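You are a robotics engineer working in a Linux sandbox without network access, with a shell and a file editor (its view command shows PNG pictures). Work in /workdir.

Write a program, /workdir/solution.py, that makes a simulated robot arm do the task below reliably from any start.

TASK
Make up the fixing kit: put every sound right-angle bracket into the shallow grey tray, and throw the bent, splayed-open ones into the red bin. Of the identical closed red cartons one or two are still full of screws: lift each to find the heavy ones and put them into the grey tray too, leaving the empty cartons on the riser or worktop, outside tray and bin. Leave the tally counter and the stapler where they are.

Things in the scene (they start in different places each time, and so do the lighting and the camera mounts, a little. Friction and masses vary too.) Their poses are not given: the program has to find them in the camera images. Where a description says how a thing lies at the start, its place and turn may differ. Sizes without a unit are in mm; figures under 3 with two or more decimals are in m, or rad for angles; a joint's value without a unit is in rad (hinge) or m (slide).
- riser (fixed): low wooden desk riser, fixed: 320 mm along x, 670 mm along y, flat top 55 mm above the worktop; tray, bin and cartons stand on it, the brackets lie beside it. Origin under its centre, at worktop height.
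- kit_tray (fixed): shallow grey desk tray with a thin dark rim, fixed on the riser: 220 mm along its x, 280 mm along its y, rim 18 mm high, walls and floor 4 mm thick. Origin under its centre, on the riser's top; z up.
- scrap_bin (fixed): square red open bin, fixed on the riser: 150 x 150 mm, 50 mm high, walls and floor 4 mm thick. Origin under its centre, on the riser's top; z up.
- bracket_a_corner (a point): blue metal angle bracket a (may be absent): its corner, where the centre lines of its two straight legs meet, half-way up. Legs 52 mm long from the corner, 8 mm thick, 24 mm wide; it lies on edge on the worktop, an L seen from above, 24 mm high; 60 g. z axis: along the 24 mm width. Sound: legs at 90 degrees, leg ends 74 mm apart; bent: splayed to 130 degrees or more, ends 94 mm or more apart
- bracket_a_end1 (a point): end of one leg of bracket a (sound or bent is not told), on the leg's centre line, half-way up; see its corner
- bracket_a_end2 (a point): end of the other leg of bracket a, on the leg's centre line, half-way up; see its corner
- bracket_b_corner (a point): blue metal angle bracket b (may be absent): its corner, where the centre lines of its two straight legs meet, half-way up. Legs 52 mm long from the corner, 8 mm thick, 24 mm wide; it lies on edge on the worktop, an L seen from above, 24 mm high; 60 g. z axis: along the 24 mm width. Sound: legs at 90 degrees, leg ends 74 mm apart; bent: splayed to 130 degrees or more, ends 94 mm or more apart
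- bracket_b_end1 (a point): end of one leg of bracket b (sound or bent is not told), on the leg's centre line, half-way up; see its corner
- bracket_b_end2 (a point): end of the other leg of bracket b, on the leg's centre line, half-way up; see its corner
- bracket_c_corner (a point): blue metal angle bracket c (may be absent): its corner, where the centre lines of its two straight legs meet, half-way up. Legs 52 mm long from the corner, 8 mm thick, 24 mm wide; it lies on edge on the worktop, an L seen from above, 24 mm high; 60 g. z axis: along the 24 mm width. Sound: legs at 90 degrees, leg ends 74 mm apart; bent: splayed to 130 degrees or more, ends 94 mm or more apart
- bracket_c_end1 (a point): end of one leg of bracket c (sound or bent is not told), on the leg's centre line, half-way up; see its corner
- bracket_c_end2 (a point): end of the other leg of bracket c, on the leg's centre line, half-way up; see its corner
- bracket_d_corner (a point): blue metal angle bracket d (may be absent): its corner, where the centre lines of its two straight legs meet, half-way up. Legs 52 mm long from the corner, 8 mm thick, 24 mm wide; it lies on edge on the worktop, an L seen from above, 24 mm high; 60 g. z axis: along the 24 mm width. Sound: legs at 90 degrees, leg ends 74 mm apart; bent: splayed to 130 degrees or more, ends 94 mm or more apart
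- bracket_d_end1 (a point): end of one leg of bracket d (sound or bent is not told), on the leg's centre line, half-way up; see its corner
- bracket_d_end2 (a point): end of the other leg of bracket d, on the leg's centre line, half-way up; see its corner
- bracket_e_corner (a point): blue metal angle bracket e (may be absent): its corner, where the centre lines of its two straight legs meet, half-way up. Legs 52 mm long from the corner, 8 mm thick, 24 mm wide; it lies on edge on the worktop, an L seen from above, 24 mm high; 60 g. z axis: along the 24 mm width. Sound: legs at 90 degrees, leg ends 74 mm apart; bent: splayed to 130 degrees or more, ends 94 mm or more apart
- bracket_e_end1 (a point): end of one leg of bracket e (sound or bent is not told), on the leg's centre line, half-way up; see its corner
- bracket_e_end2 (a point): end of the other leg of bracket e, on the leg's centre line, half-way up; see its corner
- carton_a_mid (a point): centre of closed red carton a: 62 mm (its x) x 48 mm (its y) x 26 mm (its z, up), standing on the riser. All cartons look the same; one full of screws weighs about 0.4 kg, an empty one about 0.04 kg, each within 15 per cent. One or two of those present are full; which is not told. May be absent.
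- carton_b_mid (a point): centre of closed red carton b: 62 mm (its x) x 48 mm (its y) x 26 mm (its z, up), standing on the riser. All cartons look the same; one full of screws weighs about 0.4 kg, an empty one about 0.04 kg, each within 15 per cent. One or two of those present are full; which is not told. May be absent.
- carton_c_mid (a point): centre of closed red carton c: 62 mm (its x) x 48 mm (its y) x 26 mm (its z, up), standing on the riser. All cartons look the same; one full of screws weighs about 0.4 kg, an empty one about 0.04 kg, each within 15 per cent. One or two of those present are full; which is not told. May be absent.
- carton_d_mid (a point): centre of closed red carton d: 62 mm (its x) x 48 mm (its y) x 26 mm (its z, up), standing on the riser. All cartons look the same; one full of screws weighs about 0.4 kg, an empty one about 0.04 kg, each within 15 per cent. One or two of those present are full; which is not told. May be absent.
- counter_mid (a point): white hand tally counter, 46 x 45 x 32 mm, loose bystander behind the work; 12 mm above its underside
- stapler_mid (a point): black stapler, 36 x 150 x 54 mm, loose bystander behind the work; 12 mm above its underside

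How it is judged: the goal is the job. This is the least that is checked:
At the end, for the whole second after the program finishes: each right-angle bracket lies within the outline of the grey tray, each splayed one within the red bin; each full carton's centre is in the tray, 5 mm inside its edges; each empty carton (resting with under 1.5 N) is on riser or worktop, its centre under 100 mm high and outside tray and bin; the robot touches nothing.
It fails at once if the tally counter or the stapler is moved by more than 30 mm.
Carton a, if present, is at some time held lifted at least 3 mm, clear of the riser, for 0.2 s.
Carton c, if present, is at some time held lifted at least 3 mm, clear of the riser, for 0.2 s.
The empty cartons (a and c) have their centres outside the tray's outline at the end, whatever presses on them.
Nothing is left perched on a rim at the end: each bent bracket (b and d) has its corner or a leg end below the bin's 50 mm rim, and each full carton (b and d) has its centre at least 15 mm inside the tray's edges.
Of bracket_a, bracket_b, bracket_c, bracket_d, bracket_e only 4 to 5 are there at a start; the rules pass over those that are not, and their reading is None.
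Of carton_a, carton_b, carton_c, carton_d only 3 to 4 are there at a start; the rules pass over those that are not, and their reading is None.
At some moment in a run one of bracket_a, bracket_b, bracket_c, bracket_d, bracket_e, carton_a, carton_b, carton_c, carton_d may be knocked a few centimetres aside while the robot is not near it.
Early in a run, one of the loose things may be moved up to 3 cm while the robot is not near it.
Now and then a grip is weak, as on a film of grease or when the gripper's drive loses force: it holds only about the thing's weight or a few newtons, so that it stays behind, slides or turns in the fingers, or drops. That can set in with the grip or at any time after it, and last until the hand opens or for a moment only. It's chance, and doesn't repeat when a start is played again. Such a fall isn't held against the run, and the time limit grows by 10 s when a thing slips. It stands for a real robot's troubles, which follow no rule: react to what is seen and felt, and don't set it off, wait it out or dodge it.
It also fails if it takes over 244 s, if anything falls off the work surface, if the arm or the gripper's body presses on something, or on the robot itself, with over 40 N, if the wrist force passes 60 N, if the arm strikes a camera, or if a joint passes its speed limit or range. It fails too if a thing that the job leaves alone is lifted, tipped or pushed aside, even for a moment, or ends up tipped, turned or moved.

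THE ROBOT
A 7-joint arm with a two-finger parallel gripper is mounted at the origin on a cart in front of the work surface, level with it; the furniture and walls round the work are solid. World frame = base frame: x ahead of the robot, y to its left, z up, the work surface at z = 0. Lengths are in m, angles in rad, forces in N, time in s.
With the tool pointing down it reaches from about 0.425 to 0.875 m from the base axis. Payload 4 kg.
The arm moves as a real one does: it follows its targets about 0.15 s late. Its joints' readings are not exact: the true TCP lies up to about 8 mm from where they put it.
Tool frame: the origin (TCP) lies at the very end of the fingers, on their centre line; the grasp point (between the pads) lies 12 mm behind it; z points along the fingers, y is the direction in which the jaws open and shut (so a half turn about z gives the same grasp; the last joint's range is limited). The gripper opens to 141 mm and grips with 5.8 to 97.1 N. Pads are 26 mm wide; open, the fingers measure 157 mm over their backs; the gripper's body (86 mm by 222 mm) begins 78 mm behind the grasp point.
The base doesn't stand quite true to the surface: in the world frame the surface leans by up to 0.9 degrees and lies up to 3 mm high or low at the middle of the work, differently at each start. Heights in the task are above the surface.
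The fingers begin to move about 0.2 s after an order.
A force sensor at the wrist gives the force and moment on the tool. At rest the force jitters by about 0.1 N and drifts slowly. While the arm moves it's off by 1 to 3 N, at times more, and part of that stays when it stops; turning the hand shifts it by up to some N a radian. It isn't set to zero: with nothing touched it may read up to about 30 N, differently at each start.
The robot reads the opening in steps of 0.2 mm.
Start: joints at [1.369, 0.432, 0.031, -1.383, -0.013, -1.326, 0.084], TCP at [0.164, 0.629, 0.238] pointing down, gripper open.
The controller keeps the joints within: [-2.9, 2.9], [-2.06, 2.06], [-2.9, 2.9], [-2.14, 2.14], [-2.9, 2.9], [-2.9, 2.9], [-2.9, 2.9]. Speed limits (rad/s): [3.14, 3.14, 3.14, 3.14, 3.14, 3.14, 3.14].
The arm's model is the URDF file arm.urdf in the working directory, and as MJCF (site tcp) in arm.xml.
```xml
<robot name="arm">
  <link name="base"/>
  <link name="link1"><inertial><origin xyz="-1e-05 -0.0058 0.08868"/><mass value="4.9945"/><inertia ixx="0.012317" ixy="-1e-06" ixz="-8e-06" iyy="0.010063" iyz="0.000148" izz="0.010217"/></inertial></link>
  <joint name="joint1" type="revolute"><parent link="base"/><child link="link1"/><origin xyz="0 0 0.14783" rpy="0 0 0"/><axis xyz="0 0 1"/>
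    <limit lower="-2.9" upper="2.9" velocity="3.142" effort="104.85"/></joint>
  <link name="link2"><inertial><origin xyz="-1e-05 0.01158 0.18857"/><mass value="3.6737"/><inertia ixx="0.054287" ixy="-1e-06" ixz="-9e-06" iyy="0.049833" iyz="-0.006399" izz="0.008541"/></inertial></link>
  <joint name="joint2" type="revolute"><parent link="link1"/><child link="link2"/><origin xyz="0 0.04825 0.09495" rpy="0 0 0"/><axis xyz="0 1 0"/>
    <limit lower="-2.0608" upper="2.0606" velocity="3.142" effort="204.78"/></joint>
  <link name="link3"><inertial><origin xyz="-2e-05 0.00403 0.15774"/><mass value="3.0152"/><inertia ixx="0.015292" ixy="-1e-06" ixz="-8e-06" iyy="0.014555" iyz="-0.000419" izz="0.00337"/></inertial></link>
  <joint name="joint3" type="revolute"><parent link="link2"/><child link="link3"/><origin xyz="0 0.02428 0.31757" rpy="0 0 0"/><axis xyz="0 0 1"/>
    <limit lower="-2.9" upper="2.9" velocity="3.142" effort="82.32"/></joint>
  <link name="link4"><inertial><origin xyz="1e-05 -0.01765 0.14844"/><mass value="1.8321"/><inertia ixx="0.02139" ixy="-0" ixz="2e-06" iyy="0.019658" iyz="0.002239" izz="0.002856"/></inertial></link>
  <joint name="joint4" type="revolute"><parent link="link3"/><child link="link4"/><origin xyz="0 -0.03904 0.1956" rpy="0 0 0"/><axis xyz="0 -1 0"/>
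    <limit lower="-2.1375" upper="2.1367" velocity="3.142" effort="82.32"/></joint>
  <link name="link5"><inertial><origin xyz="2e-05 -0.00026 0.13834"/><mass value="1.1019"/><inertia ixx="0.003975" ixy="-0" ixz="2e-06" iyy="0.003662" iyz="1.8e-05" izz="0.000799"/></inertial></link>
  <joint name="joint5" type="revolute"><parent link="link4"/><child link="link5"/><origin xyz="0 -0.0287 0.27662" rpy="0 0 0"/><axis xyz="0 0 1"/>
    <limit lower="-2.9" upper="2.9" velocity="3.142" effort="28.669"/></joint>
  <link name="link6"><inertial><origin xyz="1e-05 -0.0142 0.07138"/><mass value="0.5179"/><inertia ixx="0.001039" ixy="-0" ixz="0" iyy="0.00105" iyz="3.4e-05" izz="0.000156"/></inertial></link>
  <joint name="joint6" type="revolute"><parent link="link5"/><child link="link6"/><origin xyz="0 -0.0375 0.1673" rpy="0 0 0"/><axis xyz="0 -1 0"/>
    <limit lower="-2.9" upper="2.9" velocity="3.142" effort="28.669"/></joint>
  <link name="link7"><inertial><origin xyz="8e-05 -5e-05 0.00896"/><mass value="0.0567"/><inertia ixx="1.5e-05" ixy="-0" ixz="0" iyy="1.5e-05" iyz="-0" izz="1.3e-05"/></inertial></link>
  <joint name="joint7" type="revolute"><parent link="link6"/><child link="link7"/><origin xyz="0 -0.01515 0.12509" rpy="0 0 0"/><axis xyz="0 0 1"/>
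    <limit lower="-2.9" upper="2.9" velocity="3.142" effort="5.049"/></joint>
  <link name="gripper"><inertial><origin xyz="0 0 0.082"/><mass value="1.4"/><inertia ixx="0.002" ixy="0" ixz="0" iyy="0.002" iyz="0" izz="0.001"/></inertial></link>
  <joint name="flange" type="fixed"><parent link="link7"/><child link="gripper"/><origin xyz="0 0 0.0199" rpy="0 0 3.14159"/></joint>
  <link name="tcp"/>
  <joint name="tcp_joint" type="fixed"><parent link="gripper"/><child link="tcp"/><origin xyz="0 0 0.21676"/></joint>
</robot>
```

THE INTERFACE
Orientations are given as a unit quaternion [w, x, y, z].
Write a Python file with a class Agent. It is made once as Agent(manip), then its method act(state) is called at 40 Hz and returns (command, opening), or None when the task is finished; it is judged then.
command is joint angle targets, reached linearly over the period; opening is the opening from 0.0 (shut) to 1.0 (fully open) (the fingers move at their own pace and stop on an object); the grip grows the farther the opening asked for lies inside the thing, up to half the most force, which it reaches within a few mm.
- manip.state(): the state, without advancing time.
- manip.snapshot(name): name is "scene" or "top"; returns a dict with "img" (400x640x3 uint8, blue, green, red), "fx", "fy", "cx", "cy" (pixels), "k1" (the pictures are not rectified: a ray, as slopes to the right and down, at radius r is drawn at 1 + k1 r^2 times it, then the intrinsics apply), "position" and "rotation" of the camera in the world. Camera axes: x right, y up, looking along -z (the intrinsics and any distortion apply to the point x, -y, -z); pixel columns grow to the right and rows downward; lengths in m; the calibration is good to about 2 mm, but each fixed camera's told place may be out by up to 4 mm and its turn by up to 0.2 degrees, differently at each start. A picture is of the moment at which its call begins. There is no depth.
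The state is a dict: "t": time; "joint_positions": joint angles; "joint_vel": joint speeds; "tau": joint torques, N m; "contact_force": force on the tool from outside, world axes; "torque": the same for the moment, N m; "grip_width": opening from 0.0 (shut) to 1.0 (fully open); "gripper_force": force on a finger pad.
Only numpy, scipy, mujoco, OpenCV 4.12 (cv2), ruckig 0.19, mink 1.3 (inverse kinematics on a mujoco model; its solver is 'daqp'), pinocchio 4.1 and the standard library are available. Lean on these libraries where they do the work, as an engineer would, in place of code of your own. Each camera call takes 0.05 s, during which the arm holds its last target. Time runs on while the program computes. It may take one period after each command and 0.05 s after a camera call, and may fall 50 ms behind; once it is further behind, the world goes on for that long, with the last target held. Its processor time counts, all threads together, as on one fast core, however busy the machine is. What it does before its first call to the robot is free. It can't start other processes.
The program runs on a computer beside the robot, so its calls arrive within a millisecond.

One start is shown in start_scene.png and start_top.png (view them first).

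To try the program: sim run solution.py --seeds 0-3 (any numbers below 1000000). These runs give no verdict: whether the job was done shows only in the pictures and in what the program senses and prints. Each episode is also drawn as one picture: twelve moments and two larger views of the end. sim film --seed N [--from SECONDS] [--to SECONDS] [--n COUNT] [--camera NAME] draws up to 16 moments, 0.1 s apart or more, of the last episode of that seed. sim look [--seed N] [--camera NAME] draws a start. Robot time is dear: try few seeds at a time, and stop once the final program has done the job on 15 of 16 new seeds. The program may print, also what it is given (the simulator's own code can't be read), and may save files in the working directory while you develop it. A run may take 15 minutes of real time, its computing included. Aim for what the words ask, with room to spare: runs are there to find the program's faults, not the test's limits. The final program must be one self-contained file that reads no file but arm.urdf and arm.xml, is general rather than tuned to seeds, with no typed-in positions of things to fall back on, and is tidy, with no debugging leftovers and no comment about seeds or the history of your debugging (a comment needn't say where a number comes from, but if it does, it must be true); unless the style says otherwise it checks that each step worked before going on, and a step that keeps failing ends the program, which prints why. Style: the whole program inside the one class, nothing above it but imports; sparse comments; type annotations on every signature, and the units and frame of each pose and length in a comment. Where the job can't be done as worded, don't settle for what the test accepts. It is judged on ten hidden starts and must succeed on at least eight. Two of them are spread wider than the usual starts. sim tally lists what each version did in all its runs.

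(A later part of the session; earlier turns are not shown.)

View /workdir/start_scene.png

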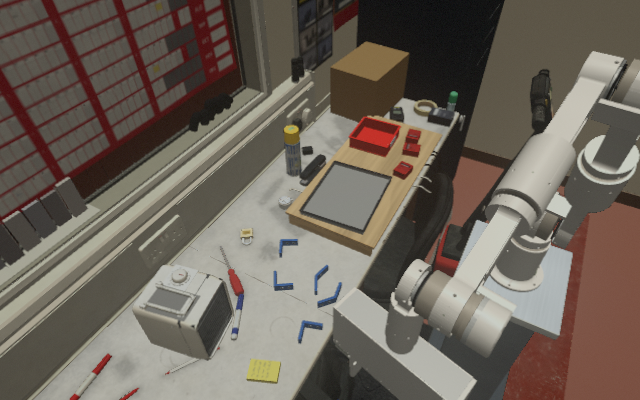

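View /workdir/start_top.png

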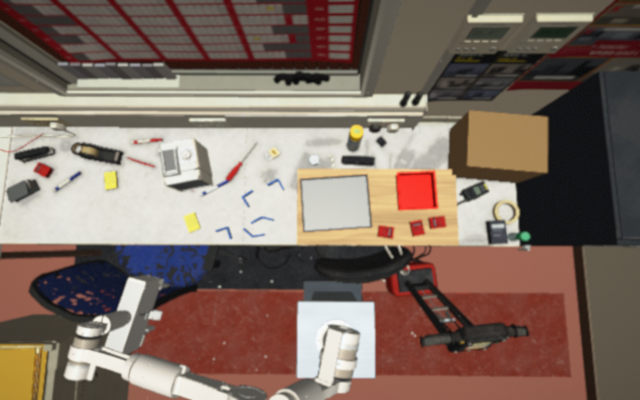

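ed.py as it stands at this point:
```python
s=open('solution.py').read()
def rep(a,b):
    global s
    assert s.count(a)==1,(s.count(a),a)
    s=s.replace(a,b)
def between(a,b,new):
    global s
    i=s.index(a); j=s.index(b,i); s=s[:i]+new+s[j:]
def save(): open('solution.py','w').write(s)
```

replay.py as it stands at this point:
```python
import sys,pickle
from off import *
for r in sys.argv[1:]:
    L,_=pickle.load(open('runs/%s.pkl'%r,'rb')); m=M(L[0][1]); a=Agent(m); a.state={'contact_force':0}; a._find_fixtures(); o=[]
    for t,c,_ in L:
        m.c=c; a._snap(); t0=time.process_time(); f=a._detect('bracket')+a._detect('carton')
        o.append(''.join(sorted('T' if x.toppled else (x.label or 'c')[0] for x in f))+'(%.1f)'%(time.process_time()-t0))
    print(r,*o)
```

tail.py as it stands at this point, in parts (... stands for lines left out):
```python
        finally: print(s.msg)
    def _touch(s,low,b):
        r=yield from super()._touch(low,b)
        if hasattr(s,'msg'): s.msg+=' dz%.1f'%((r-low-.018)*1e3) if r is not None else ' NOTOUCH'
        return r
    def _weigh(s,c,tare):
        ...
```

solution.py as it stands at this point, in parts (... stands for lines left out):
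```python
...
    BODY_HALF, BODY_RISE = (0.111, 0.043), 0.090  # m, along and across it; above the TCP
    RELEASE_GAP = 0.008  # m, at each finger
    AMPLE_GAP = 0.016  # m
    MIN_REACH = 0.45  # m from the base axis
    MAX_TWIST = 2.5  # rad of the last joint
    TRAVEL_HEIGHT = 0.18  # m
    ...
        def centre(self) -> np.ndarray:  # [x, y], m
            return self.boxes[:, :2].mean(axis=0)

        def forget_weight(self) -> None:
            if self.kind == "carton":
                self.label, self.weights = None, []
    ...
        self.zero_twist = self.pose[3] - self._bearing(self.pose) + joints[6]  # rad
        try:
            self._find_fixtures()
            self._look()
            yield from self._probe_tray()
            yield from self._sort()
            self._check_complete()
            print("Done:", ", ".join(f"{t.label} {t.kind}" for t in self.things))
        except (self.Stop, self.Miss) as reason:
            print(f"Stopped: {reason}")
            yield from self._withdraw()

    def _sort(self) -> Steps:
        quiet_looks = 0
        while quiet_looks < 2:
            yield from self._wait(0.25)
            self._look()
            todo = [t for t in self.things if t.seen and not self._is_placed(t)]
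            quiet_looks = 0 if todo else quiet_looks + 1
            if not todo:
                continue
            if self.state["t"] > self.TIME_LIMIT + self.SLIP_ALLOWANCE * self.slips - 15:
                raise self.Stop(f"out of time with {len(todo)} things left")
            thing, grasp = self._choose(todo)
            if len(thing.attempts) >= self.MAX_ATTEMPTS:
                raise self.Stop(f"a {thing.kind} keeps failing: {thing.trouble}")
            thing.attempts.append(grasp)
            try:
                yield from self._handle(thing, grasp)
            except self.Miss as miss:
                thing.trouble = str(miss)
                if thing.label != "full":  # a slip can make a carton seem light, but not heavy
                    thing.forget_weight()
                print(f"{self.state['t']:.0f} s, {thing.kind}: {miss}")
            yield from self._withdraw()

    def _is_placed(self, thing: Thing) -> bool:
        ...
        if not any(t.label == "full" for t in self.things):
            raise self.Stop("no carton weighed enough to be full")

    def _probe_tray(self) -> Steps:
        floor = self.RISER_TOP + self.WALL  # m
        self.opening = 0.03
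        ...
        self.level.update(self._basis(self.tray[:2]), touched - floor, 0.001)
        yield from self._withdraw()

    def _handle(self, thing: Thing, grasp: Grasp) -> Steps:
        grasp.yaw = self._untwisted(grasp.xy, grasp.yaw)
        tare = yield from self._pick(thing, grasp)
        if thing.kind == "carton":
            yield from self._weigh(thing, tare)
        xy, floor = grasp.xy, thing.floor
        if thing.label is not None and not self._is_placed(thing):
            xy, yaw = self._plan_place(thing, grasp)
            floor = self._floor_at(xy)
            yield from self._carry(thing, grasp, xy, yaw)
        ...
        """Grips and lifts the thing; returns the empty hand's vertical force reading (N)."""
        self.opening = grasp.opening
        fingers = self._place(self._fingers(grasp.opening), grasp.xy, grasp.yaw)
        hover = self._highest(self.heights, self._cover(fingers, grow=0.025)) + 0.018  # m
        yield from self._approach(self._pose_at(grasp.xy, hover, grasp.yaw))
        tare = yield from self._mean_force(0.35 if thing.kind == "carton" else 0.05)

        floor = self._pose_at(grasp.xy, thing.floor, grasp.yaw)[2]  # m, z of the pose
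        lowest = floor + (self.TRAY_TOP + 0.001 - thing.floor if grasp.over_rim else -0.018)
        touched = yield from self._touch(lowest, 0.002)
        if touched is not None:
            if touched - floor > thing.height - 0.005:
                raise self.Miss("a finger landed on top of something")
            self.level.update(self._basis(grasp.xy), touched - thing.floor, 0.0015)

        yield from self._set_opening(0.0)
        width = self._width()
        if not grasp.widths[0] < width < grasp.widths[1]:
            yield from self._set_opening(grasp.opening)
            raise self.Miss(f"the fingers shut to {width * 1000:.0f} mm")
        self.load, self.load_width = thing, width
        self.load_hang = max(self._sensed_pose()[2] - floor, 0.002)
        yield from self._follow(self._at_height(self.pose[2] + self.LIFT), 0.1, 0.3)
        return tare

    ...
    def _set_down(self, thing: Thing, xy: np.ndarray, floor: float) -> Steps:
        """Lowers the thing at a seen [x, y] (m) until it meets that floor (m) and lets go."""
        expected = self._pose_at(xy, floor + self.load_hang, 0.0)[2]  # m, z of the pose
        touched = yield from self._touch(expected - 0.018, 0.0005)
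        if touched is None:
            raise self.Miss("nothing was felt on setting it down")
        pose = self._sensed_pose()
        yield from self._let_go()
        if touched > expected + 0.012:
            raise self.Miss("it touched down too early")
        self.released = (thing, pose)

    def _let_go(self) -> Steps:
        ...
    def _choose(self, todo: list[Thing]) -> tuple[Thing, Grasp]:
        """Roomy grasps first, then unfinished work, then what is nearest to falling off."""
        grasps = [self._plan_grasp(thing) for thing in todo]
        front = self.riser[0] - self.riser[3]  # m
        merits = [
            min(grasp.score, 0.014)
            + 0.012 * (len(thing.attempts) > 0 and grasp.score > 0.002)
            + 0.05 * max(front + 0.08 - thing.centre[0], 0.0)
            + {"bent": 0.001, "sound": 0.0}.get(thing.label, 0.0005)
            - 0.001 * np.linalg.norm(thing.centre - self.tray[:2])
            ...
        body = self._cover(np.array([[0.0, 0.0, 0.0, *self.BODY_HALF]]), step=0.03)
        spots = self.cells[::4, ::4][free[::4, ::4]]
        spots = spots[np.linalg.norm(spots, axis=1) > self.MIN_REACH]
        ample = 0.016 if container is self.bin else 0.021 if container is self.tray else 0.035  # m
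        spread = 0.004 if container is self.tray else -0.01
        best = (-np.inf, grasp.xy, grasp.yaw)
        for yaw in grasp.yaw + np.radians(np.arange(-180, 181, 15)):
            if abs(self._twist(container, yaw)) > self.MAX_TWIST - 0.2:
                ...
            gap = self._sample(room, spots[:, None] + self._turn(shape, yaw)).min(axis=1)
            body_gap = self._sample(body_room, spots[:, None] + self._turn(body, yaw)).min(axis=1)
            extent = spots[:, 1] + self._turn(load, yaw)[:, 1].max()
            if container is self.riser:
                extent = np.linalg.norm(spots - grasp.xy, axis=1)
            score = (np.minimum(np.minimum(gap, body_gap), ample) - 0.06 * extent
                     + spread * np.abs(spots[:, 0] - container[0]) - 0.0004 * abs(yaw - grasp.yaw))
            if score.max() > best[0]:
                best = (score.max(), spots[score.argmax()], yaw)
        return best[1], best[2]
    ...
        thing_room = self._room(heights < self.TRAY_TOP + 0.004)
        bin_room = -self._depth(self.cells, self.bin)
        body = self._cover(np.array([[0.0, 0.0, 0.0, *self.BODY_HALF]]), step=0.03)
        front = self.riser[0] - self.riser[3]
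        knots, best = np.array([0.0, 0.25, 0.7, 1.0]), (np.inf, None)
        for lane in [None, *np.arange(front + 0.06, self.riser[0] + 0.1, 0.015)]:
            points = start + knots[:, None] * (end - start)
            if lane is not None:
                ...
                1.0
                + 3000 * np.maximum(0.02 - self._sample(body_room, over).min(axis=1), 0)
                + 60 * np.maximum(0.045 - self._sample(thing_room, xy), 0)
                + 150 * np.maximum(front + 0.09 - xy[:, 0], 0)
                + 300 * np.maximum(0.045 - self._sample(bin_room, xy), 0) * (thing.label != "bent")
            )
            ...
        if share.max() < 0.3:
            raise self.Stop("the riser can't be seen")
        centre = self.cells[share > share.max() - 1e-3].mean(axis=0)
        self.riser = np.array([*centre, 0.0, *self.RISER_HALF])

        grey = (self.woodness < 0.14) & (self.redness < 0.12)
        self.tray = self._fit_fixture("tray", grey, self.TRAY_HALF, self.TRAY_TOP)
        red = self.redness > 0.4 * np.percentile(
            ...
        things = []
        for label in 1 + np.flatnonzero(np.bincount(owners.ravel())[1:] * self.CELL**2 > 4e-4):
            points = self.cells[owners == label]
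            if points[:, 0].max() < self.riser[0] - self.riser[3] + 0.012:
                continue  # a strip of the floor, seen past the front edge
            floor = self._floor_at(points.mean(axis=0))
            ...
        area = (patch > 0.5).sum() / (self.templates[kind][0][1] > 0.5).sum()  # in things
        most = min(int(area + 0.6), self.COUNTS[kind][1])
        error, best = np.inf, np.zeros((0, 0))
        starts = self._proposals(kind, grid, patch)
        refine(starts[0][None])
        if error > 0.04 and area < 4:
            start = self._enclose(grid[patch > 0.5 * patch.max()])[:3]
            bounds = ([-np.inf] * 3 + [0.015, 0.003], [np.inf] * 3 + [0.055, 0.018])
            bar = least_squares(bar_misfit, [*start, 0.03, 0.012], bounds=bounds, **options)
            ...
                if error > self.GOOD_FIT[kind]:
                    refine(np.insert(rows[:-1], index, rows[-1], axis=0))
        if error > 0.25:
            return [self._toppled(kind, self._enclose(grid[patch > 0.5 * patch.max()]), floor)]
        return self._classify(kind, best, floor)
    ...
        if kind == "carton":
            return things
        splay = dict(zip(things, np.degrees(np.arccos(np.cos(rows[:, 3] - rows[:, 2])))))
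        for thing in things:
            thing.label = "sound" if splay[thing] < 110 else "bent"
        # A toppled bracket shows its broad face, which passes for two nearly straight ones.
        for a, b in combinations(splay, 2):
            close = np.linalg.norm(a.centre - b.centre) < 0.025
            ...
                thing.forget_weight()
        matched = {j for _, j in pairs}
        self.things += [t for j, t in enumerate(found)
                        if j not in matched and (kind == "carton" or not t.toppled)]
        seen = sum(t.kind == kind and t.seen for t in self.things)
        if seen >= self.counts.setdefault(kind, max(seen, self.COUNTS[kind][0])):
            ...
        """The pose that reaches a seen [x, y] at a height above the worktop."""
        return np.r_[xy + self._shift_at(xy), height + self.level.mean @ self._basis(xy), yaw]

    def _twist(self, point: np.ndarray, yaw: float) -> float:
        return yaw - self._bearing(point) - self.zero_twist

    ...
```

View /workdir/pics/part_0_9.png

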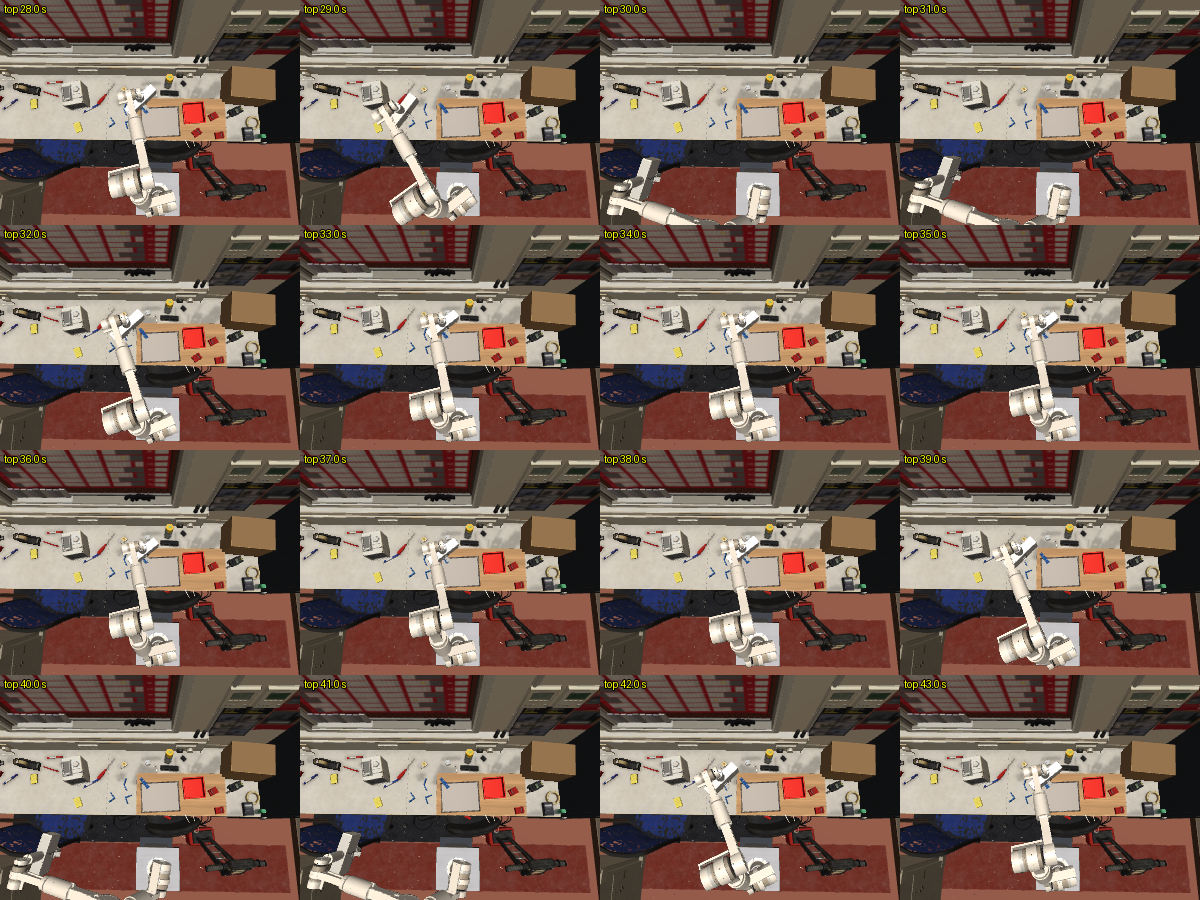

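```bash
cd /workdir; python3 - <<'E'
from ed import *
between("    def _probe_tray(","    def _handle(","")
rep('''            self._look()
            yield from self._probe_tray()
''','')
rep('''            print("Done:", ", ".join(f"{t.label} {t.kind}" for t in self.things))
        except (self.Stop, self.Miss) as reason:
            print(f"Stopped: {reason}")
            yield from self._withdraw()
''','''            print("Done:", ", ".join(str(thing) for thing in self.things))
        except self.Stop as reason:
            print(f"Stopped: {reason}")
''')
rep('''        def forget_weight(''','''        def __str__(self) -> str:
            weight = f" ({np.median(self.weights):.1f} N)" if self.weights else ""
            return f"{self.label or 'unsorted'} {self.kind}{weight}"

        def forget_weight(''')
between("            thing, grasp = self._choose(todo)","            thing.attempts.append",'''            hopeful = [t for t in todo if len(t.attempts) < self.MAX_ATTEMPTS]
            if not hopeful:
                raise self.Stop(f"a {todo[0]} keeps failing: {todo[0].trouble}")
            thing, grasp = self._choose(hopeful)
''')
rep('''                if thing.label != "full":  # a slip can make a carton seem light, but not heavy
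                    thing.forget_weight()
                print(f"{self.state['t']:.0f} s, {thing.kind}: {miss}")
''','''                print(f"{self.state['t']:.0f} s, {thing}: {miss}")
                if thing.label != "full":  # a slip can make a carton seem light, but not heavy
                    thing.forget_weight()
''')
rep('''        if thing.label is not None and not self._is_placed(thing):
''','''        at_edge = thing.centre[0] < self.front + self.EDGE_ZONE and thing.label == "empty"
        if at_edge or (thing.label is not None and not self._is_placed(thing)):
''')
rep('''        hover = self._highest(self.heights, self._cover(fingers, grow=0.025)) + 0.018  # m
''','''        slack = self._slack(grasp.xy)
        hover = self._highest(self.heights, self._cover(fingers, grow=0.025)) + slack  # m
''')
rep("if grasp.over_rim else -0.018)","if grasp.over_rim else -slack)")
rep('''        if touched is not None:
            if touched - floor > thing.height - 0.005:
                raise self.Miss("a finger landed on top of something")
            self.level.update(self._basis(grasp.xy), touched - thing.floor, 0.0015)
''','''        if touched is not None and touched - floor > thing.height - 0.005:
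            raise self.Miss("a finger landed on top of something")
''')
rep('''        self.load, self.load_width = thing, width
        self.load_hang = max(self._sensed_pose()[2] - floor, 0.002)
''','''        if touched is not None and not grasp.over_rim:
            self.level.update(self._basis(grasp.xy), touched - thing.floor, 0.0015)
        self.load, self.load_width = thing, width
        self.load_hang = max(
            self._sensed_pose()[2] - self._pose_at(grasp.xy, thing.floor, 0.0)[2], 0.002)
''')
rep('''        touched = yield from self._touch(expected - 0.018, 0.0005)''','''        slack = self._slack(xy)
        touched = yield from self._touch(expected - slack, 0.0005)''')
rep('''        if touched > expected + 0.012:
            raise self.Miss("it touched down too early")
''','''        if touched > expected + slack:
            raise self.Miss("it touched down too early")
        self.level.update(self._basis(xy), touched - self.load_hang - floor, 0.005)
''')
rep('''    def _twist(self''','''    def _slack(self, xy: np.ndarray) -> float:
        """How far a surface at [x, y] may lie from its expected height."""
        row = self._basis(xy)
        return 0.014 + 1.5 * np.sqrt(row @ self.level.cov @ row)

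    def _twist(self''')
rep("    MIN_REACH =","    EDGE_ZONE = 0.08  # m behind the front edge, from where a thing is easily knocked off\n    MIN_REACH =")
rep('''        front = self.riser[0] - self.riser[3]  # m
''','')
rep('''        front = self.riser[0] - self.riser[3]
''','')
rep("+ 0.012 * (len(thing.attempts) > 0 and","+ 0.012 * (0 < len(thing.attempts) < 3 and")
rep("+ 0.05 * max(front + 0.08 - thing.centre[0], 0.0)","+ 0.08 * max(self.front + self.EDGE_ZONE - thing.centre[0], 0.0)")
rep("np.arange(front + 0.06,","np.arange(self.front + 0.06,")
rep("np.maximum(front + 0.09 - xy","np.maximum(self.front + self.EDGE_ZONE - xy")
rep("self.riser[0] - self.riser[3] + 0.012","self.front + 0.012")
rep('''        self.riser = np.array([*centre, 0.0, *self.RISER_HALF])
''','''        self.riser = np.array([*centre, 0.0, *self.RISER_HALF])
        self.front = centre[0] - self.RISER_HALF[0]  # m, x of the riser's and worktop's edge
''')
between("        ample = 0.016 if","        best = (-np.inf",'''        if container is self.riser:
            ample, packing = 0.035, 0.0  # m; share of the gap given up for a tighter packing
            merit = (-0.06 * np.linalg.norm(spots - grasp.xy, axis=1)
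                     - 0.4 * np.maximum(self.front + self.EDGE_ZONE + 0.005 - spots[:, 0], 0))
        elif container is self.tray:
            ample, packing, merit = 0.021, 0.06, 0.004 * np.abs(spots[:, 0] - container[0])
        else:
            ample, packing, merit = 0.016, 0.06, -0.01 * np.abs(spots[:, 0] - container[0])
''')
between("            if container is self.riser:\n                extent","            if score.max() > best[0]",'''            score = (np.minimum(np.minimum(gap, body_gap), ample) + merit - packing * extent
                     - 0.0004 * abs(yaw - grasp.yaw))
''')
rep('''        starts = self._proposals(kind, grid, patch)
''','''        solid = patch > 0.5 * patch.max()
        thickness = 2 * self.PATCH_CELL * cv2.distanceTransform(np.uint8(solid), cv2.DIST_L2, 5).max()
        if kind == "bracket" and thickness > 0.036:  # two toppled ones side by side
            box = self._enclose(grid[solid])
            across = np.r_[self._unit(box[2] + np.pi / 2) * (box[4] - 0.014), 0, 0, 0]
            return [self._toppled(kind, box + side * across, floor) for side in (-1, 1)]
        starts = self._proposals(kind, grid, patch)
''')
s_=__import__('ed'); s_.s=s_.s.replace("grid[patch > 0.5 * patch.max()]","grid[solid]")
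rep('''        for thing in things:
            thing.label = "sound" if splay[thing] < 110 else "bent"
''','''        # In a huddle in a container, a bracket keeps the label that it was put there with.
        if len(things) == 1 or floor == 0:
            for thing in things:
                thing.label = "sound" if splay[thing] < 110 else "bent"
''')
rep('''(kind == "carton" or not t.toppled)]''','''(kind == "carton" or t.label)]''')
save()
t=open('tail.py').read().replace("(r-low-.018)","(r-low-s.sl)").replace("    last=None\n","    last=None\n    def _slack(s,xy):\n        s.sl=super()._slack(xy); return s.sl\n"); open('tail.py','w').write(t)
E
export OMP_NUM_THREADS=1; python3 replay.py 933322 933115 933176 475427 297522; python3 synth.py 0 2 2>&1| grep -i bad; cat solution.py; awk 'length>100' solution.py
```

```text
933322 Tbbcccss(0.4) Tbbcccss(0.4) TTbcccss(0.4) TTbcccss(0.4) TTbccss(0.4) TTbccss(0.4) TTbccss(0.4) TTTccccss(1.0) TTccccsss(1.0) TTTccccss(1.0) TTccccsss(1.0) TTTccss(1.0) TTccccss(0.9) TTccccss(0.9) TTccss(1.0) Tcccccss(2.1) TTccccss(1.0) TTTccss(0.9) TTTccss(0.4) TTTccss(0.4) TTTccss(0.4)
933115 Tbbcccsss(0.4) Tbbcccsss(0.4) Tbbcccsss(0.4) Tbbcccsss(0.4) Tbbcccsss(0.4) TTbcccsss(0.4) TTbcccsss(0.4) TTbcccsss(0.4) TTbcccsss(0.4) TTbcccsss(0.4) TTbcccsss(0.4) TTbcccsss(0.4) TTbcccsss(0.4)
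933176 Tbbcccsss(0.4) Tbbcccsss(0.4) TTbcccsss(0.4) TTbcccsss(0.3) TTbcccsss(0.4) TTbcccsss(0.4) TTTbccsss(0.4) TTTbccsss(0.4) TTTbccsss(0.4) TTTbccsss(0.4) TTTbccsss(0.4) TTTbccsss(0.4) TTTbccsss(0.4)
475427 Tbbcccsss(0.4) Tbbcccsss(0.4) TTbcccsss(0.6) TTTcccsss(0.6) TTTcccsss(0.6) TTTcccsss(0.7) TTTcccsss(0.6) TTTcccsss(0.6) TTTcccsss(0.6) TTTcccsss(0.6) TTTcccsss(0.6) TTTcccsss(0.4) TTTcccsss(0.4) TTTcccsss(0.4)
297522 Tbbccccsss(0.4) Tbbccccsss(0.4) Tbbccccsss(0.4) Tbbccccsss(0.4) Tbbccccsss(0.6) Tbbccccsss(0.6) Tbbccccsss(0.6) Tbbccccsss(0.6) Tbbccccsss(0.6) Tbbccccsss(0.6) Tbbccccsss(0.6) Tbbccccsss(0.6)
bad 0
from dataclasses import dataclass, field, replace
from itertools import combinations
from typing import Any, Generator, Optional

import cv2
import mink
import mujoco
import numpy as np
import ruckig
from scipy.interpolate import PchipInterpolator
from scipy.ndimage import map_coordinates
from scipy.optimize import least_squares, linear_sum_assignment
from scipy.spatial.transform import Rotation
from scipy.special import ndtr


class Agent:
    """Sorts brackets and cartons: look from above, move one thing, look again."""

    # Lengths are in m, angles in rad, forces in N, times in s; world frame unless noted.
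    # A box is [x, y, yaw, half length, half width] as the top camera places it.
    # A pose is [x, y, z, yaw of the jaw axis] of the downward TCP, by the joint readings.
    # Floors and heights are measured up from the worktop.
    Steps = Generator[None, None, Any]

    PERIOD = 0.025  # s
    TIME_LIMIT = 244.0  # s
    SLIP_ALLOWANCE = 10.0  # s
    MAX_ATTEMPTS = 6

    RISER_HALF, RISER_TOP = (0.160, 0.335), 0.055  # m
    TRAY_HALF, TRAY_TOP = (0.110, 0.140), 0.073  # m
    BIN_HALF, BIN_TOP = (0.075, 0.075), 0.105  # m
    WALL = 0.004  # m
    LEG, LEG_THICKNESS = 0.052, 0.008  # m
    CARTON_HALF = (0.031, 0.024)  # m
    HEIGHT = {"bracket": 0.024, "carton": 0.026}  # m
    TOPPLED_HEIGHT = 0.06  # m
    COUNTS = {"bracket": (4, 5), "carton": (3, 4)}
    EMPTY_BELOW, FULL_ABOVE = 1.4, 2.6  # N

    STROKE = 0.141  # m
    PAD_HALF = (0.004, 0.013)  # m, along and across the jaw axis
    BODY_HALF, BODY_RISE = (0.111, 0.043), 0.090  # m, along and across it; above the TCP
    RELEASE_GAP = 0.008  # m, at each finger
    AMPLE_GAP = 0.016  # m
    EDGE_ZONE = 0.08  # m behind the front edge, from where a thing is easily knocked off
    MIN_REACH = 0.45  # m from the base axis
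    MAX_TWIST = 2.5  # rad of the last joint
    TRAVEL_HEIGHT = 0.18  # m
    LIFT, CARRY_GAP = 0.055, 0.024  # m
    TOUCH_FORCE, BUMP_FORCE = 5.0, 22.0  # N

    CELL, MAP_ORIGIN, MAP_SHAPE = 0.002, (0.30, -0.72), (320, 760)  # m, m, cells
    PATCH_CELL, BLUR = 0.003, 0.004  # m
    COLOURED = {"bracket": 0.008, "carton": 0.026}  # m down from the top; the rest is in shade
    GOOD_FIT = {"bracket": 0.03, "carton": 0.005}  # unexplained share of a patch
    TALL = 0.3  # m, the height given to clutter that the hand must keep away from

    @dataclass(eq=False)
    class Thing:
        kind: str
        boxes: np.ndarray  # one box per leg or body
        floor: float  # m
        height: float  # m above its floor
        toppled: bool
        label: Optional[str]  # sound, bent, full or empty
        seen: bool = True
        weights: list = field(default_factory=list)  # N
        attempts: list = field(default_factory=list)  # grasps tried
        trouble: str = "it doesn't stay where it is put"
        in_the_way: bool = False

        @property
        def centre(self) -> np.ndarray:  # [x, y], m
            return self.boxes[:, :2].mean(axis=0)

        def __str__(self) -> str:
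            weight = f" ({np.median(self.weights):.1f} N)" if self.weights else ""
            return f"{self.label or 'unsorted'} {self.kind}{weight}"

        def forget_weight(self) -> None:
            if self.kind == "carton":
                self.label, self.weights = None, []

    @dataclass
    class Grasp:
        xy: np.ndarray  # m, as the top camera places it
        yaw: float  # rad, of the jaw axis
        widths: tuple  # m, least and most that the fingers should shut to
        score: float  # m of clearance, less penalties
        opening: float = 0.0  # m
        over_rim: bool = False  # the fingertips stay above the tray's rim

    @dataclass
    class Estimate:
        """Kalman filter for the coefficients of a linear model of an error in m."""

        mean: np.ndarray
        cov: np.ndarray

        def update(self, row: np.ndarray, value: float, noise: float) -> None:
            variance = row @ self.cov @ row + noise**2
            surprise = value - row @ self.mean
            if surprise**2 < 3.5**2 * variance:
                gain = self.cov @ row / variance
                self.mean = self.mean + gain * surprise
                self.cov = self.cov - np.outer(gain, row @ self.cov)

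    class Miss(Exception):
        """One attempt failed and may be repeated."""

    class Stop(Exception):
        """The job can't be finished."""

    def __init__(self, manip: Any) -> None:
        self.manip = manip
        model = mujoco.MjModel.from_xml_path("arm.xml")
        self.arm, self.sensed = mink.Configuration(model), mink.Configuration(model)
        self.tcp_task = mink.FrameTask("tcp", "site", position_cost=1.0, orientation_cost=0.3)
        self.elbow_task = mink.PostureTask(model, cost=np.eye(7)[2] * 0.02 + 1e-4)
        self.elbow_task.set_target(np.zeros(7))
        self.limits = [mink.ConfigurationLimit(model, min_distance_from_limits=0.03)]

        self.cells = self._grid(np.array(self.MAP_ORIGIN), self.MAP_SHAPE, self.CELL)
        self.templates = {kind: self._make_templates(kind) for kind in self.HEIGHT}
        # What to add to a seen position to reach it: x and y, then z, each linear in x and y.
        self.shift = self.Estimate(np.zeros(6), np.diag(np.tile([0.006, 0.008, 0.008], 2) ** 2))
        self.level = self.Estimate(np.zeros(3), np.diag(np.array([0.008, 0.015, 0.015]) ** 2))

        self.things: list[Agent.Thing] = []
        self.counts: dict[str, int] = {}
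        self.decoys: Optional[list[np.ndarray]] = None  # [x, y], m
        self.released: Optional[tuple[Agent.Thing, np.ndarray]] = None  # with the pose then
        self.load: Optional[Agent.Thing] = None
        self.load_width = 0.0  # m
        self.load_hang = 0.0  # m, of its underside below the TCP
        self.opening = self.STROKE  # m
        self.slips = 0
        self.steps = self._run()

    def act(self, state: dict) -> Optional[tuple[np.ndarray, float]]:
        self.state = state
        try:
            next(self.steps)
        except StopIteration:
            return None
        return self.arm.q, self.opening / self.STROKE

    # ---- The job ----

    def _run(self) -> Steps:
        joints = self.state["joint_positions"]
        self.arm.update(joints)
        self.pose = self._sensed_pose()
        self.park = self.pose.copy()
        self.zero_twist = self.pose[3] - self._bearing(self.pose) + joints[6]  # rad
        try:
            self._find_fixtures()
            yield from self._sort()
            self._check_complete()
            print("Done:", ", ".join(str(thing) for thing in self.things))
        except self.Stop as reason:
            print(f"Stopped: {reason}")

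    def _sort(self) -> Steps:
        quiet_looks = 0
        while quiet_looks < 2:
            yield from self._wait(0.25)
            self._look()
            todo = [t for t in self.things if t.seen and not self._is_placed(t)]
            quiet_looks = 0 if todo else quiet_looks + 1
            if not todo:
                continue
            if self.state["t"] > self.TIME_LIMIT + self.SLIP_ALLOWANCE * self.slips - 15:
                raise self.Stop(f"out of time with {len(todo)} things left")
            hopeful = [t for t in todo if len(t.attempts) < self.MAX_ATTEMPTS]
            if not hopeful:
                raise self.Stop(f"a {todo[0]} keeps failing: {todo[0].trouble}")
            thing, grasp = self._choose(hopeful)
            thing.attempts.append(grasp)
            try:
                yield from self._handle(thing, grasp)
            except self.Miss as miss:
                thing.trouble = str(miss)
                print(f"{self.state['t']:.0f} s, {thing}: {miss}")
                if thing.label != "full":  # a slip can make a carton seem light, but not heavy
                    thing.forget_weight()
            yield from self._withdraw()

    def _is_placed(self, thing: Thing) -> bool:
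        if thing.label is None or thing.in_the_way:
            return False
        if thing.label == "empty":
            return all(self._depth(thing.centre, box) < -0.015 for box in (self.tray, self.bin))
        return self._depth(self._cover(thing.boxes), self._container(thing)).min() > 0.001

    def _container(self, thing: Thing) -> np.ndarray:
        return {"bent": self.bin, "empty": self.riser}.get(thing.label, self.tray)

    def _check_complete(self) -> None:
        for kind, count in self.counts.items():
            found = sum(t.kind == kind and t.seen for t in self.things)
            if found < count:
                raise self.Stop(f"a {kind} can't be seen; the {found} in view are in place")
        if not any(t.label == "full" for t in self.things):
            raise self.Stop("no carton weighed enough to be full")

    def _handle(self, thing: Thing, grasp: Grasp) -> Steps:
        grasp.yaw = self._untwisted(grasp.xy, grasp.yaw)
        tare = yield from self._pick(thing, grasp)
        if thing.kind == "carton":
            yield from self._weigh(thing, tare)
        xy, floor = grasp.xy, thing.floor
        at_edge = thing.centre[0] < self.front + self.EDGE_ZONE and thing.label == "empty"
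        if at_edge or (thing.label is not None and not self._is_placed(thing)):
            xy, yaw = self._plan_place(thing, grasp)
            floor = self._floor_at(xy)
            yield from self._carry(thing, grasp, xy, yaw)
        thing.in_the_way = False
        yield from self._set_down(thing, xy, floor)

    def _pick(self, thing: Thing, grasp: Grasp) -> Steps:
        """Grips and lifts the thing; returns the empty hand's vertical force reading (N)."""
        self.opening = grasp.opening
        fingers = self._place(self._fingers(grasp.opening), grasp.xy, grasp.yaw)
        slack = self._slack(grasp.xy)
        hover = self._highest(self.heights, self._cover(fingers, grow=0.025)) + slack  # m
        yield from self._approach(self._pose_at(grasp.xy, hover, grasp.yaw))
        tare = yield from self._mean_force(0.35 if thing.kind == "carton" else 0.05)

        floor = self._pose_at(grasp.xy, thing.floor, grasp.yaw)[2]  # m, z of the pose
        lowest = floor + (self.TRAY_TOP + 0.001 - thing.floor if grasp.over_rim else -slack)
        touched = yield from self._touch(lowest, 0.002)
        if touched is not None and touched - floor > thing.height - 0.005:
            raise self.Miss("a finger landed on top of something")

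        yield from self._set_opening(0.0)
        width = self._width()
        if not grasp.widths[0] < width < grasp.widths[1]:
            yield from self._set_opening(grasp.opening)
            raise self.Miss(f"the fingers shut to {width * 1000:.0f} mm")
        if touched is not None and not grasp.over_rim:
            self.level.update(self._basis(grasp.xy), touched - thing.floor, 0.0015)
        self.load, self.load_width = thing, width
        self.load_hang = max(
            self._sensed_pose()[2] - self._pose_at(grasp.xy, thing.floor, 0.0)[2], 0.002)
        yield from self._follow(self._at_height(self.pose[2] + self.LIFT), 0.1, 0.3)
        return tare

    def _weigh(self, carton: Thing, tare: float) -> Steps:  # N
        yield from self._wait(0.45)
        carton.weights.append(tare - (yield from self._mean_force(0.4)))
        weight = np.median(carton.weights)
        if self.EMPTY_BELOW < weight < self.FULL_ABOVE and len(carton.weights) < 3:
            carton.label = None
        else:
            carton.label = "full" if weight > (self.EMPTY_BELOW + self.FULL_ABOVE) / 2 else "empty"

    def _carry(self, thing: Thing, grasp: Grasp, xy: np.ndarray, yaw: float) -> Steps:
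        """Takes the thing to a seen [x, y] (m) and jaw yaw (rad), as low as is clear."""
        route = self._plan_route(thing, np.r_[grasp.xy, grasp.yaw], np.r_[xy, yaw])
        reach = np.linalg.norm(self._cover(thing.boxes) - grasp.xy, axis=1).max() + 0.015  # m
        around = self._cover(np.array([[0.0, 0.0, 0.0, reach, reach]]), step=0.003)
        around = around[np.linalg.norm(around, axis=1) < reach]
        heights = self._without(thing)
        needed = np.array([self._highest(heights, point + around) for point in route[:, :2]])
        ramps = needed - 0.7 * np.linalg.norm(route[:, None, :2] - route[:, :2], axis=2)
        poses = np.array([
            self._pose_at(point[:2], height + self.load_hang + self.CARRY_GAP, point[2])
            for point, height in zip(route, ramps.max(axis=1))
        ])
        if poses[0, 2] > self.pose[2]:
            yield from self._follow(self._at_height(poses[0, 2]), 0.15, 0.8)
        poses[:, 2] += (self.pose[2] - poses[0, 2]) * np.linspace(1.0, 0.0, len(poses)) ** 4
        yield from self._follow(poses, 0.28, 0.8)
        yield from self._wait(0.2)

    def _set_down(self, thing: Thing, xy: np.ndarray, floor: float) -> Steps:
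        """Lowers the thing at a seen [x, y] (m) until it meets that floor (m) and lets go."""
        expected = self._pose_at(xy, floor + self.load_hang, 0.0)[2]  # m, z of the pose
        slack = self._slack(xy)
        touched = yield from self._touch(expected - slack, 0.0005)
        if touched is None:
            raise self.Miss("nothing was felt on setting it down")
        pose = self._sensed_pose()
        yield from self._let_go()
        if touched > expected + slack:
            raise self.Miss("it touched down too early")
        self.level.update(self._basis(xy), touched - self.load_hang - floor, 0.005)
        self.released = (thing, pose)

    def _let_go(self) -> Steps:
        self._part_with_load()
        yield from self._set_opening(self.load_width + 2 * self.RELEASE_GAP)

    def _part_with_load(self) -> None:
        xy = self._sensed_pose()[:2]
        self.load.boxes[:, :2] += xy - self._shift_at(xy) - self.load.centre
        self.load = None

    def _withdraw(self) -> Steps:
        if self.load is not None:
< truncated lines 310-739 >
...cket shows its broad face, which passes for two nearly straight ones.
        for a, b in combinations(splay, 2):
            close = np.linalg.norm(a.centre - b.centre) < 0.025
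            if close and max(splay[a], splay[b]) > 150 and a in things and b in things:
                box = self._enclose(self._cover(np.vstack([a.boxes, b.boxes])))
                things = [t for t in things if t not in (a, b)] + [self._toppled(kind, box, floor)]
        return things

    def _toppled(self, kind: str, box: np.ndarray, floor: float) -> Thing:  # m
        box = np.r_[box[:3], min(box[3] + 0.003, 0.055), self.HEIGHT[kind] / 2 + 0.002]
        return self.Thing(kind, box[None], floor, self.TOPPLED_HEIGHT, True, None)

    def _overlap(self, kind: str, params: np.ndarray, grid: np.ndarray) -> bool:
        """Whether the things with these rows of parameters largely cover each other."""
        images = np.array([
            self._render(self._shape(kind, p), grid, np.zeros(2)).ravel() for p in params])
        images /= np.linalg.norm(images, axis=1, keepdims=True) + 1e-9
        return np.triu(images @ images.T, 1).max() > 0.45

    def _render(self, boxes: np.ndarray, points: np.ndarray, lean: np.ndarray) -> np.ndarray:
        """Blurred silhouette at points [x, y] of boxes whose tops are displaced by lean (m)."""
        image = np.zeros(points.shape[:-1])
        for box in boxes:
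            local = self._turn(points - box[:2], -box[2])
            half = box[3:] + np.abs(self._turn(lean, -box[2])) / 2
            cover = ndtr((half - local) / self.BLUR) - ndtr((-half - local) / self.BLUR)
            image = image + cover[..., 0] * cover[..., 1] * (1 - image)
        return image

    def _track(self, kind: str, found: list[Thing]) -> None:
        known = [t for t in self.things if t.kind == kind]
        moves, costs = np.zeros((2, len(known), len(found)))
        for i, j in np.ndindex(moves.shape):
            old, new = known[i], found[j]
            moves[i, j] = np.linalg.norm(old.centre - new.centre)
            # The root favours one long move over several short ones.
            costs[i, j] = (np.sqrt(moves[i, j]) + 0.1 * new.toppled
                           + 0.3 * (new.label not in (None, old.label)))
        pairs = list(zip(*linear_sum_assignment(costs)))
        moved = [known[i] for i, j in pairs if moves[i, j] > 0.025]
        for thing in known:
            thing.seen = False
        for i, j in pairs:
            old, new = known[i], found[j]
            old.boxes, old.floor, old.height = new.boxes, new.floor, new.height
            old.toppled, old.seen, old.label = new.toppled, True, new.label or old.label
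        if len(moved) > 1:
            for thing in moved:
                thing.forget_weight()
        matched = {j for _, j in pairs}
        self.things += [t for j, t in enumerate(found)
                        if j not in matched and (kind == "carton" or t.label)]
        seen = sum(t.kind == kind and t.seen for t in self.things)
        if seen >= self.counts.setdefault(kind, max(seen, self.COUNTS[kind][0])):
            self.things = [t for t in self.things if t.seen or t.kind != kind]

    def _learn_shift(self) -> None:
        """What was just released lay centred between the jaws: a fix along the jaw axis."""
        if self.released is None:
            return
        (thing, pose), self.released = self.released, None
        if not thing.seen or thing.toppled:
            return
        axis = self._unit(pose[3])
        for box in thing.boxes:
            turn = box[2] - pose[3]
            skew = abs(np.sin(2 * turn)) / 2 if thing.kind == "carton" else abs(np.cos(turn))
            if skew < 0.08 and np.linalg.norm(box[:2] - pose[:2]) < 0.03:
                row = np.kron(axis, self._basis(pose[:2]))
                self.shift.update(row, (pose[:2] - box[:2]) @ axis, 0.0015)

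    def _map_ground(self) -> None:
        """Maps the heights (m) of all but the brackets and cartons."""
        x, y = np.moveaxis(self.cells - self.riser[:2], -1, 0)
        clutter = self._view(self.image.min(axis=2), self.cells, self.RISER_TOP / 2) < 0.55
        clutter &= (x > 0.015 - self.riser[3]) & (self._depth(self.cells, self.riser) < -0.016)
        for thing in self.things:
            clutter &= ~self._mask(thing.boxes + (0, 0, 0, 0.02, 0.02))
        self.clutter = np.float32(clutter)
        bulky = cv2.morphologyEx(self.clutter, cv2.MORPH_OPEN, np.ones((35, 35)))
        bulky = cv2.dilate(bulky, self._disc(9)) > 0
        behind = (x > self.riser[3] + 0.04) & (np.abs(y) < self.riser[4])

        self.ground = self.clutter * 0.03
        self.ground[self._mask([self.riser])] = self.RISER_TOP
        for box, top in ((self.tray, self.TRAY_TOP), (self.bin, self.BIN_TOP)):
            depth = self._depth(self.cells, box)
            self.ground[depth > 0] = top
            self.ground[depth > self.WALL] = self.RISER_TOP + self.WALL
        self.ground[bulky | behind] = self.TALL

    # ---- Plane geometry (m, rad) ----

    @staticmethod
    def _unit(yaw: float) -> np.ndarray:
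        return np.array([np.cos(yaw), np.sin(yaw)])

    @staticmethod
    def _bearing(point: np.ndarray) -> float:
        return np.arctan2(point[1], point[0])

    @staticmethod
    def _turn(points: np.ndarray, yaw: float) -> np.ndarray:
        return points @ np.array([[np.cos(yaw), np.sin(yaw)], [-np.sin(yaw), np.cos(yaw)]])

    @staticmethod
    def _grid(origin: np.ndarray, shape: tuple, cell: float) -> np.ndarray:
        return origin + np.stack(np.indices(shape), axis=-1) * cell

    @staticmethod
    def _disc(cells: int) -> np.ndarray:
        return cv2.getStructuringElement(cv2.MORPH_ELLIPSE, (cells, cells))

    @staticmethod
    def _enclose(points: np.ndarray) -> np.ndarray:
        """The smallest box round points [x, y], its yaw along the longer side."""
        centre, size, degrees = cv2.minAreaRect(np.float32(points))
        yaw = np.radians(degrees) + (np.pi / 2 if size[1] > size[0] else 0.0)
        return np.array([*centre, yaw, max(size) / 2, min(size) / 2])

    def _place(self, boxes: np.ndarray, xy: np.ndarray, yaw: float) -> np.ndarray:
        return np.c_[self._turn(boxes[:, :2], yaw) + xy, boxes[:, 2] + yaw, boxes[:, 3:]]

    def _corners(self, box: np.ndarray) -> np.ndarray:
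        signs = np.array([[1, 1], [-1, 1], [-1, -1], [1, -1]])
        return self._turn(signs * box[3:], box[2]) + box[:2]

    def _cover(self, boxes: np.ndarray, grow: float = 0.0, step: float = 0.009) -> np.ndarray:
        """Points [x, y] that cover the boxes, edges included."""
        points = []
        for box in boxes:
            axes = [np.linspace(-h, h, int(np.ceil(2 * h / step)) + 1) for h in box[3:] + grow]
            local = np.stack(np.meshgrid(*axes), axis=-1).reshape(-1, 2)
            points.append(self._turn(local, box[2]) + box[:2])
        return np.vstack(points)

    def _depth(self, points: np.ndarray, box: np.ndarray) -> np.ndarray:
        """How far inside the box's outline the points lie."""
        slack = box[3:] - np.abs(self._turn(points - box[:2], -box[2]))
        return np.minimum(slack[..., 0], slack[..., 1])

    def _mask(self, boxes: Any) -> np.ndarray:
        mask = np.zeros(self.MAP_SHAPE, np.uint8)
        for box in boxes:
            corners = (self._corners(box) - self.MAP_ORIGIN) / self.CELL
            cv2.fillConvexPoly(mask, np.int32(corners[:, ::-1] * 16), 1, shift=4)
        return mask > 0

    def _sample(self, values: np.ndarray, points: np.ndarray) -> np.ndarray:
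        index = np.moveaxis((points - self.MAP_ORIGIN) / self.CELL, -1, 0)
        return map_coordinates(values, index, order=0, mode="nearest")

    def _basis(self, xy: np.ndarray) -> np.ndarray:
        return np.r_[1.0, xy - self.tray[:2]]

    def _shift_at(self, xy: np.ndarray) -> np.ndarray:
        return self.shift.mean.reshape(2, 3) @ self._basis(xy)

    def _pose_at(self, xy: np.ndarray, height: float, yaw: float) -> np.ndarray:
        """The pose that reaches a seen [x, y] at a height above the worktop."""
        return np.r_[xy + self._shift_at(xy), height + self.level.mean @ self._basis(xy), yaw]

    def _slack(self, xy: np.ndarray) -> float:
        """How far a surface at [x, y] may lie from its expected height."""
        row = self._basis(xy)
        return 0.014 + 1.5 * np.sqrt(row @ self.level.cov @ row)

    def _twist(self, point: np.ndarray, yaw: float) -> float:
        return yaw - self._bearing(point) - self.zero_twist

    def _untwisted(self, point: np.ndarray, yaw: float) -> float:
        return yaw - np.pi * np.round(self._twist(point, yaw) / np.pi)

    # ---- Motion ----

    def _sensed_pose(self) -> np.ndarray:
        self.sensed.update(self.state["joint_positions"])
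        frame = self.sensed.get_transform_frame_to_world("tcp", "site")
        return np.r_[frame.translation(), self._bearing(frame.rotation().as_matrix()[:, 1])]

    def _width(self) -> float:  # m
        return self.state["grip_width"] * self.STROKE

    def _aim(self, pose: np.ndarray) -> None:
        self.pose = pose
        c, s = self._unit(pose[3])
        turn = mink.SO3.from_matrix(np.array([[-s, c, 0.0], [c, s, 0.0], [0.0, 0.0, -1.0]]))
        self.tcp_task.set_target(mink.SE3.from_rotation_and_translation(turn, pose[:3]))
        for _ in range(2):
            step = mink.solve_ik(self.arm, [self.tcp_task, self.elbow_task], 1.0, "daqp",
                                 damping=1e-5, limits=self.limits)
            self.arm.integrate_inplace(step, 1.0)

    def _at_height(self, z: float) -> np.ndarray:
        """A path of one pose, straight above or below the present one; z in m."""
        return np.array([[*self.pose[:2], z, self.pose[3]]])

    def _tick(self) -> Steps:
        yield
        if self.load is not None and self._width() < 0.4 * self.load_width:
            self.slips += 1
            self._part_with_load()
            raise self.Miss("it slipped from the fingers")

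    def _wait(self, seconds: float) -> Steps:
        for _ in range(round(seconds / self.PERIOD)):
            yield from self._tick()

    def _mean_force(self, seconds: float) -> Steps:
        readings = []
        for _ in range(round(seconds / self.PERIOD)):
            yield from self._tick()
            readings.append(self.state["contact_force"][2])
        return float(np.mean(readings))

    def _set_opening(self, opening: float) -> Steps:  # m
        self.opening = opening
        yield from self._wait(0.3)
        for _ in range(20):
            before = self._width()
            yield from self._wait(0.075)
            if abs(self._width() - before) < 0.0005:
                return

    def _timed(self, poses: np.ndarray, speed: float, acceleration: float) -> np.ndarray:
        """One pose per period along a path; speed in m/s, acceleration in m/s^2."""
        path = np.vstack([self.pose, poses])
        # A radian of the last joint counts as 0.45 m, which bounds its speed.
        scaled = np.c_[path[:, :3], 0.45 * self._twist(path.T, path[:, 3])]
        gaps = np.linalg.norm(np.diff(scaled, axis=0), axis=1)
        along = np.r_[0.0, np.cumsum(gaps + 1e-7)]
        request = ruckig.InputParameter(1)
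        request.target_position, request.max_velocity = [along[-1]], [speed]
        request.max_acceleration, request.max_jerk = [acceleration], [8 * acceleration]
        trajectory = ruckig.Trajectory(1)
        ruckig.Ruckig(1).calculate(request, trajectory)
        times = np.arange(1, trajectory.duration / self.PERIOD + 2) * self.PERIOD
        done = [trajectory.at_time(min(t, trajectory.duration))[0][0] for t in times]
        return np.stack([np.interp(done, along, column) for column in path.T], axis=1)

    def _follow(self, poses: np.ndarray, speed: float, acceleration: float,
                limit: float = BUMP_FORCE) -> Steps:
        """Follows a path (m/s, m/s^2); backs off at a wrist force over limit (N)."""
        trail = [self.pose]
        for pose in self._timed(poses, speed, acceleration):
            self._aim(pose)
            trail.append(pose)
            yield from self._tick()
            if np.linalg.norm(self.state["contact_force"] - self.free_force) > limit:
                yield from self._follow(np.array(trail[:-12:-1]), speed, 2 * acceleration, np.inf)
                raise self.Miss("the hand bumped into something")

    def _swing(self, goal: np.ndarray, limit: float = BUMP_FORCE) -> Steps:
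        """Moves to a pose along an arc round the base."""
        ends = [(np.hypot(*p[:2]), self._bearing(p), *p[2:]) for p in (self.pose, goal)]
        radius, bearing, z, yaw = np.linspace(*ends, 60).T
        poses = np.c_[radius * np.cos(bearing), radius * np.sin(bearing), z, yaw]
        yield from self._follow(poses[1:], 0.9, 1.6, limit)

    def _approach(self, hover: np.ndarray) -> Steps:
        yield from self._swing(np.r_[hover[:2], self.TRAVEL_HEIGHT, hover[3]])
        yield from self._follow(hover[None], 0.25, 1.0)
        yield from self._wait(0.3)

    def _touch(self, lowest: float, back_off: float) -> Steps:
        """Descends to contact, or to z = lowest, and backs off; returns the contact's z (m)."""
        rest = yield from self._mean_force(0.15)
        goal = self._at_height(lowest)
        while True:
            for pose in np.vstack([self._timed(goal, 0.024, 0.4), goal.repeat(8, axis=0)]):
                self._aim(pose)
                yield from self._tick()
                if self.state["contact_force"][2] - rest > self.TOUCH_FORCE:
                    break
            else:
                return None
            touched = self._sensed_pose()[2]
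            self._aim(self._at_height(touched + 0.008)[0])
            # The arm lags, so a true contact lasts a moment longer; sensor noise doesn't.
            if (yield from self._mean_force(0.1)) - rest > 0.7 * self.TOUCH_FORCE:
                # Joint friction keeps the hand pressed down unless it is first pulled well back.
                for _ in range(24):
                    if self.state["contact_force"][2] - rest < self.TOUCH_FORCE:
                        break
                    yield from self._tick()
                self._aim(self._at_height(touched + back_off)[0])
                yield from self._wait(0.25)
                return touched
            add(thing.centre - 0.007 * self._unit(inward), inward, 0.014, (0.005, 0.018), (0.0,), 0.003)
                fingers = self._cover(self._place(self._fingers(opening), site.xy, site.yaw), step=0.005)
                heights = np.maximum(heights, self._mask(other.boxes) * (other.floor + other.height))
            scaled = [(params[index] - p) / np.r_[0.012, 0.012, [0.5] * (len(p) - 2)] for p in chosen]
            return patch - model * np.clip((model * patch).sum() / (model**2 + 1e-9).sum(), 0.6, 2.0)
        thickness = 2 * self.PATCH_CELL * cv2.distanceTransform(np.uint8(solid), cv2.DIST_L2, 5).max()
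```

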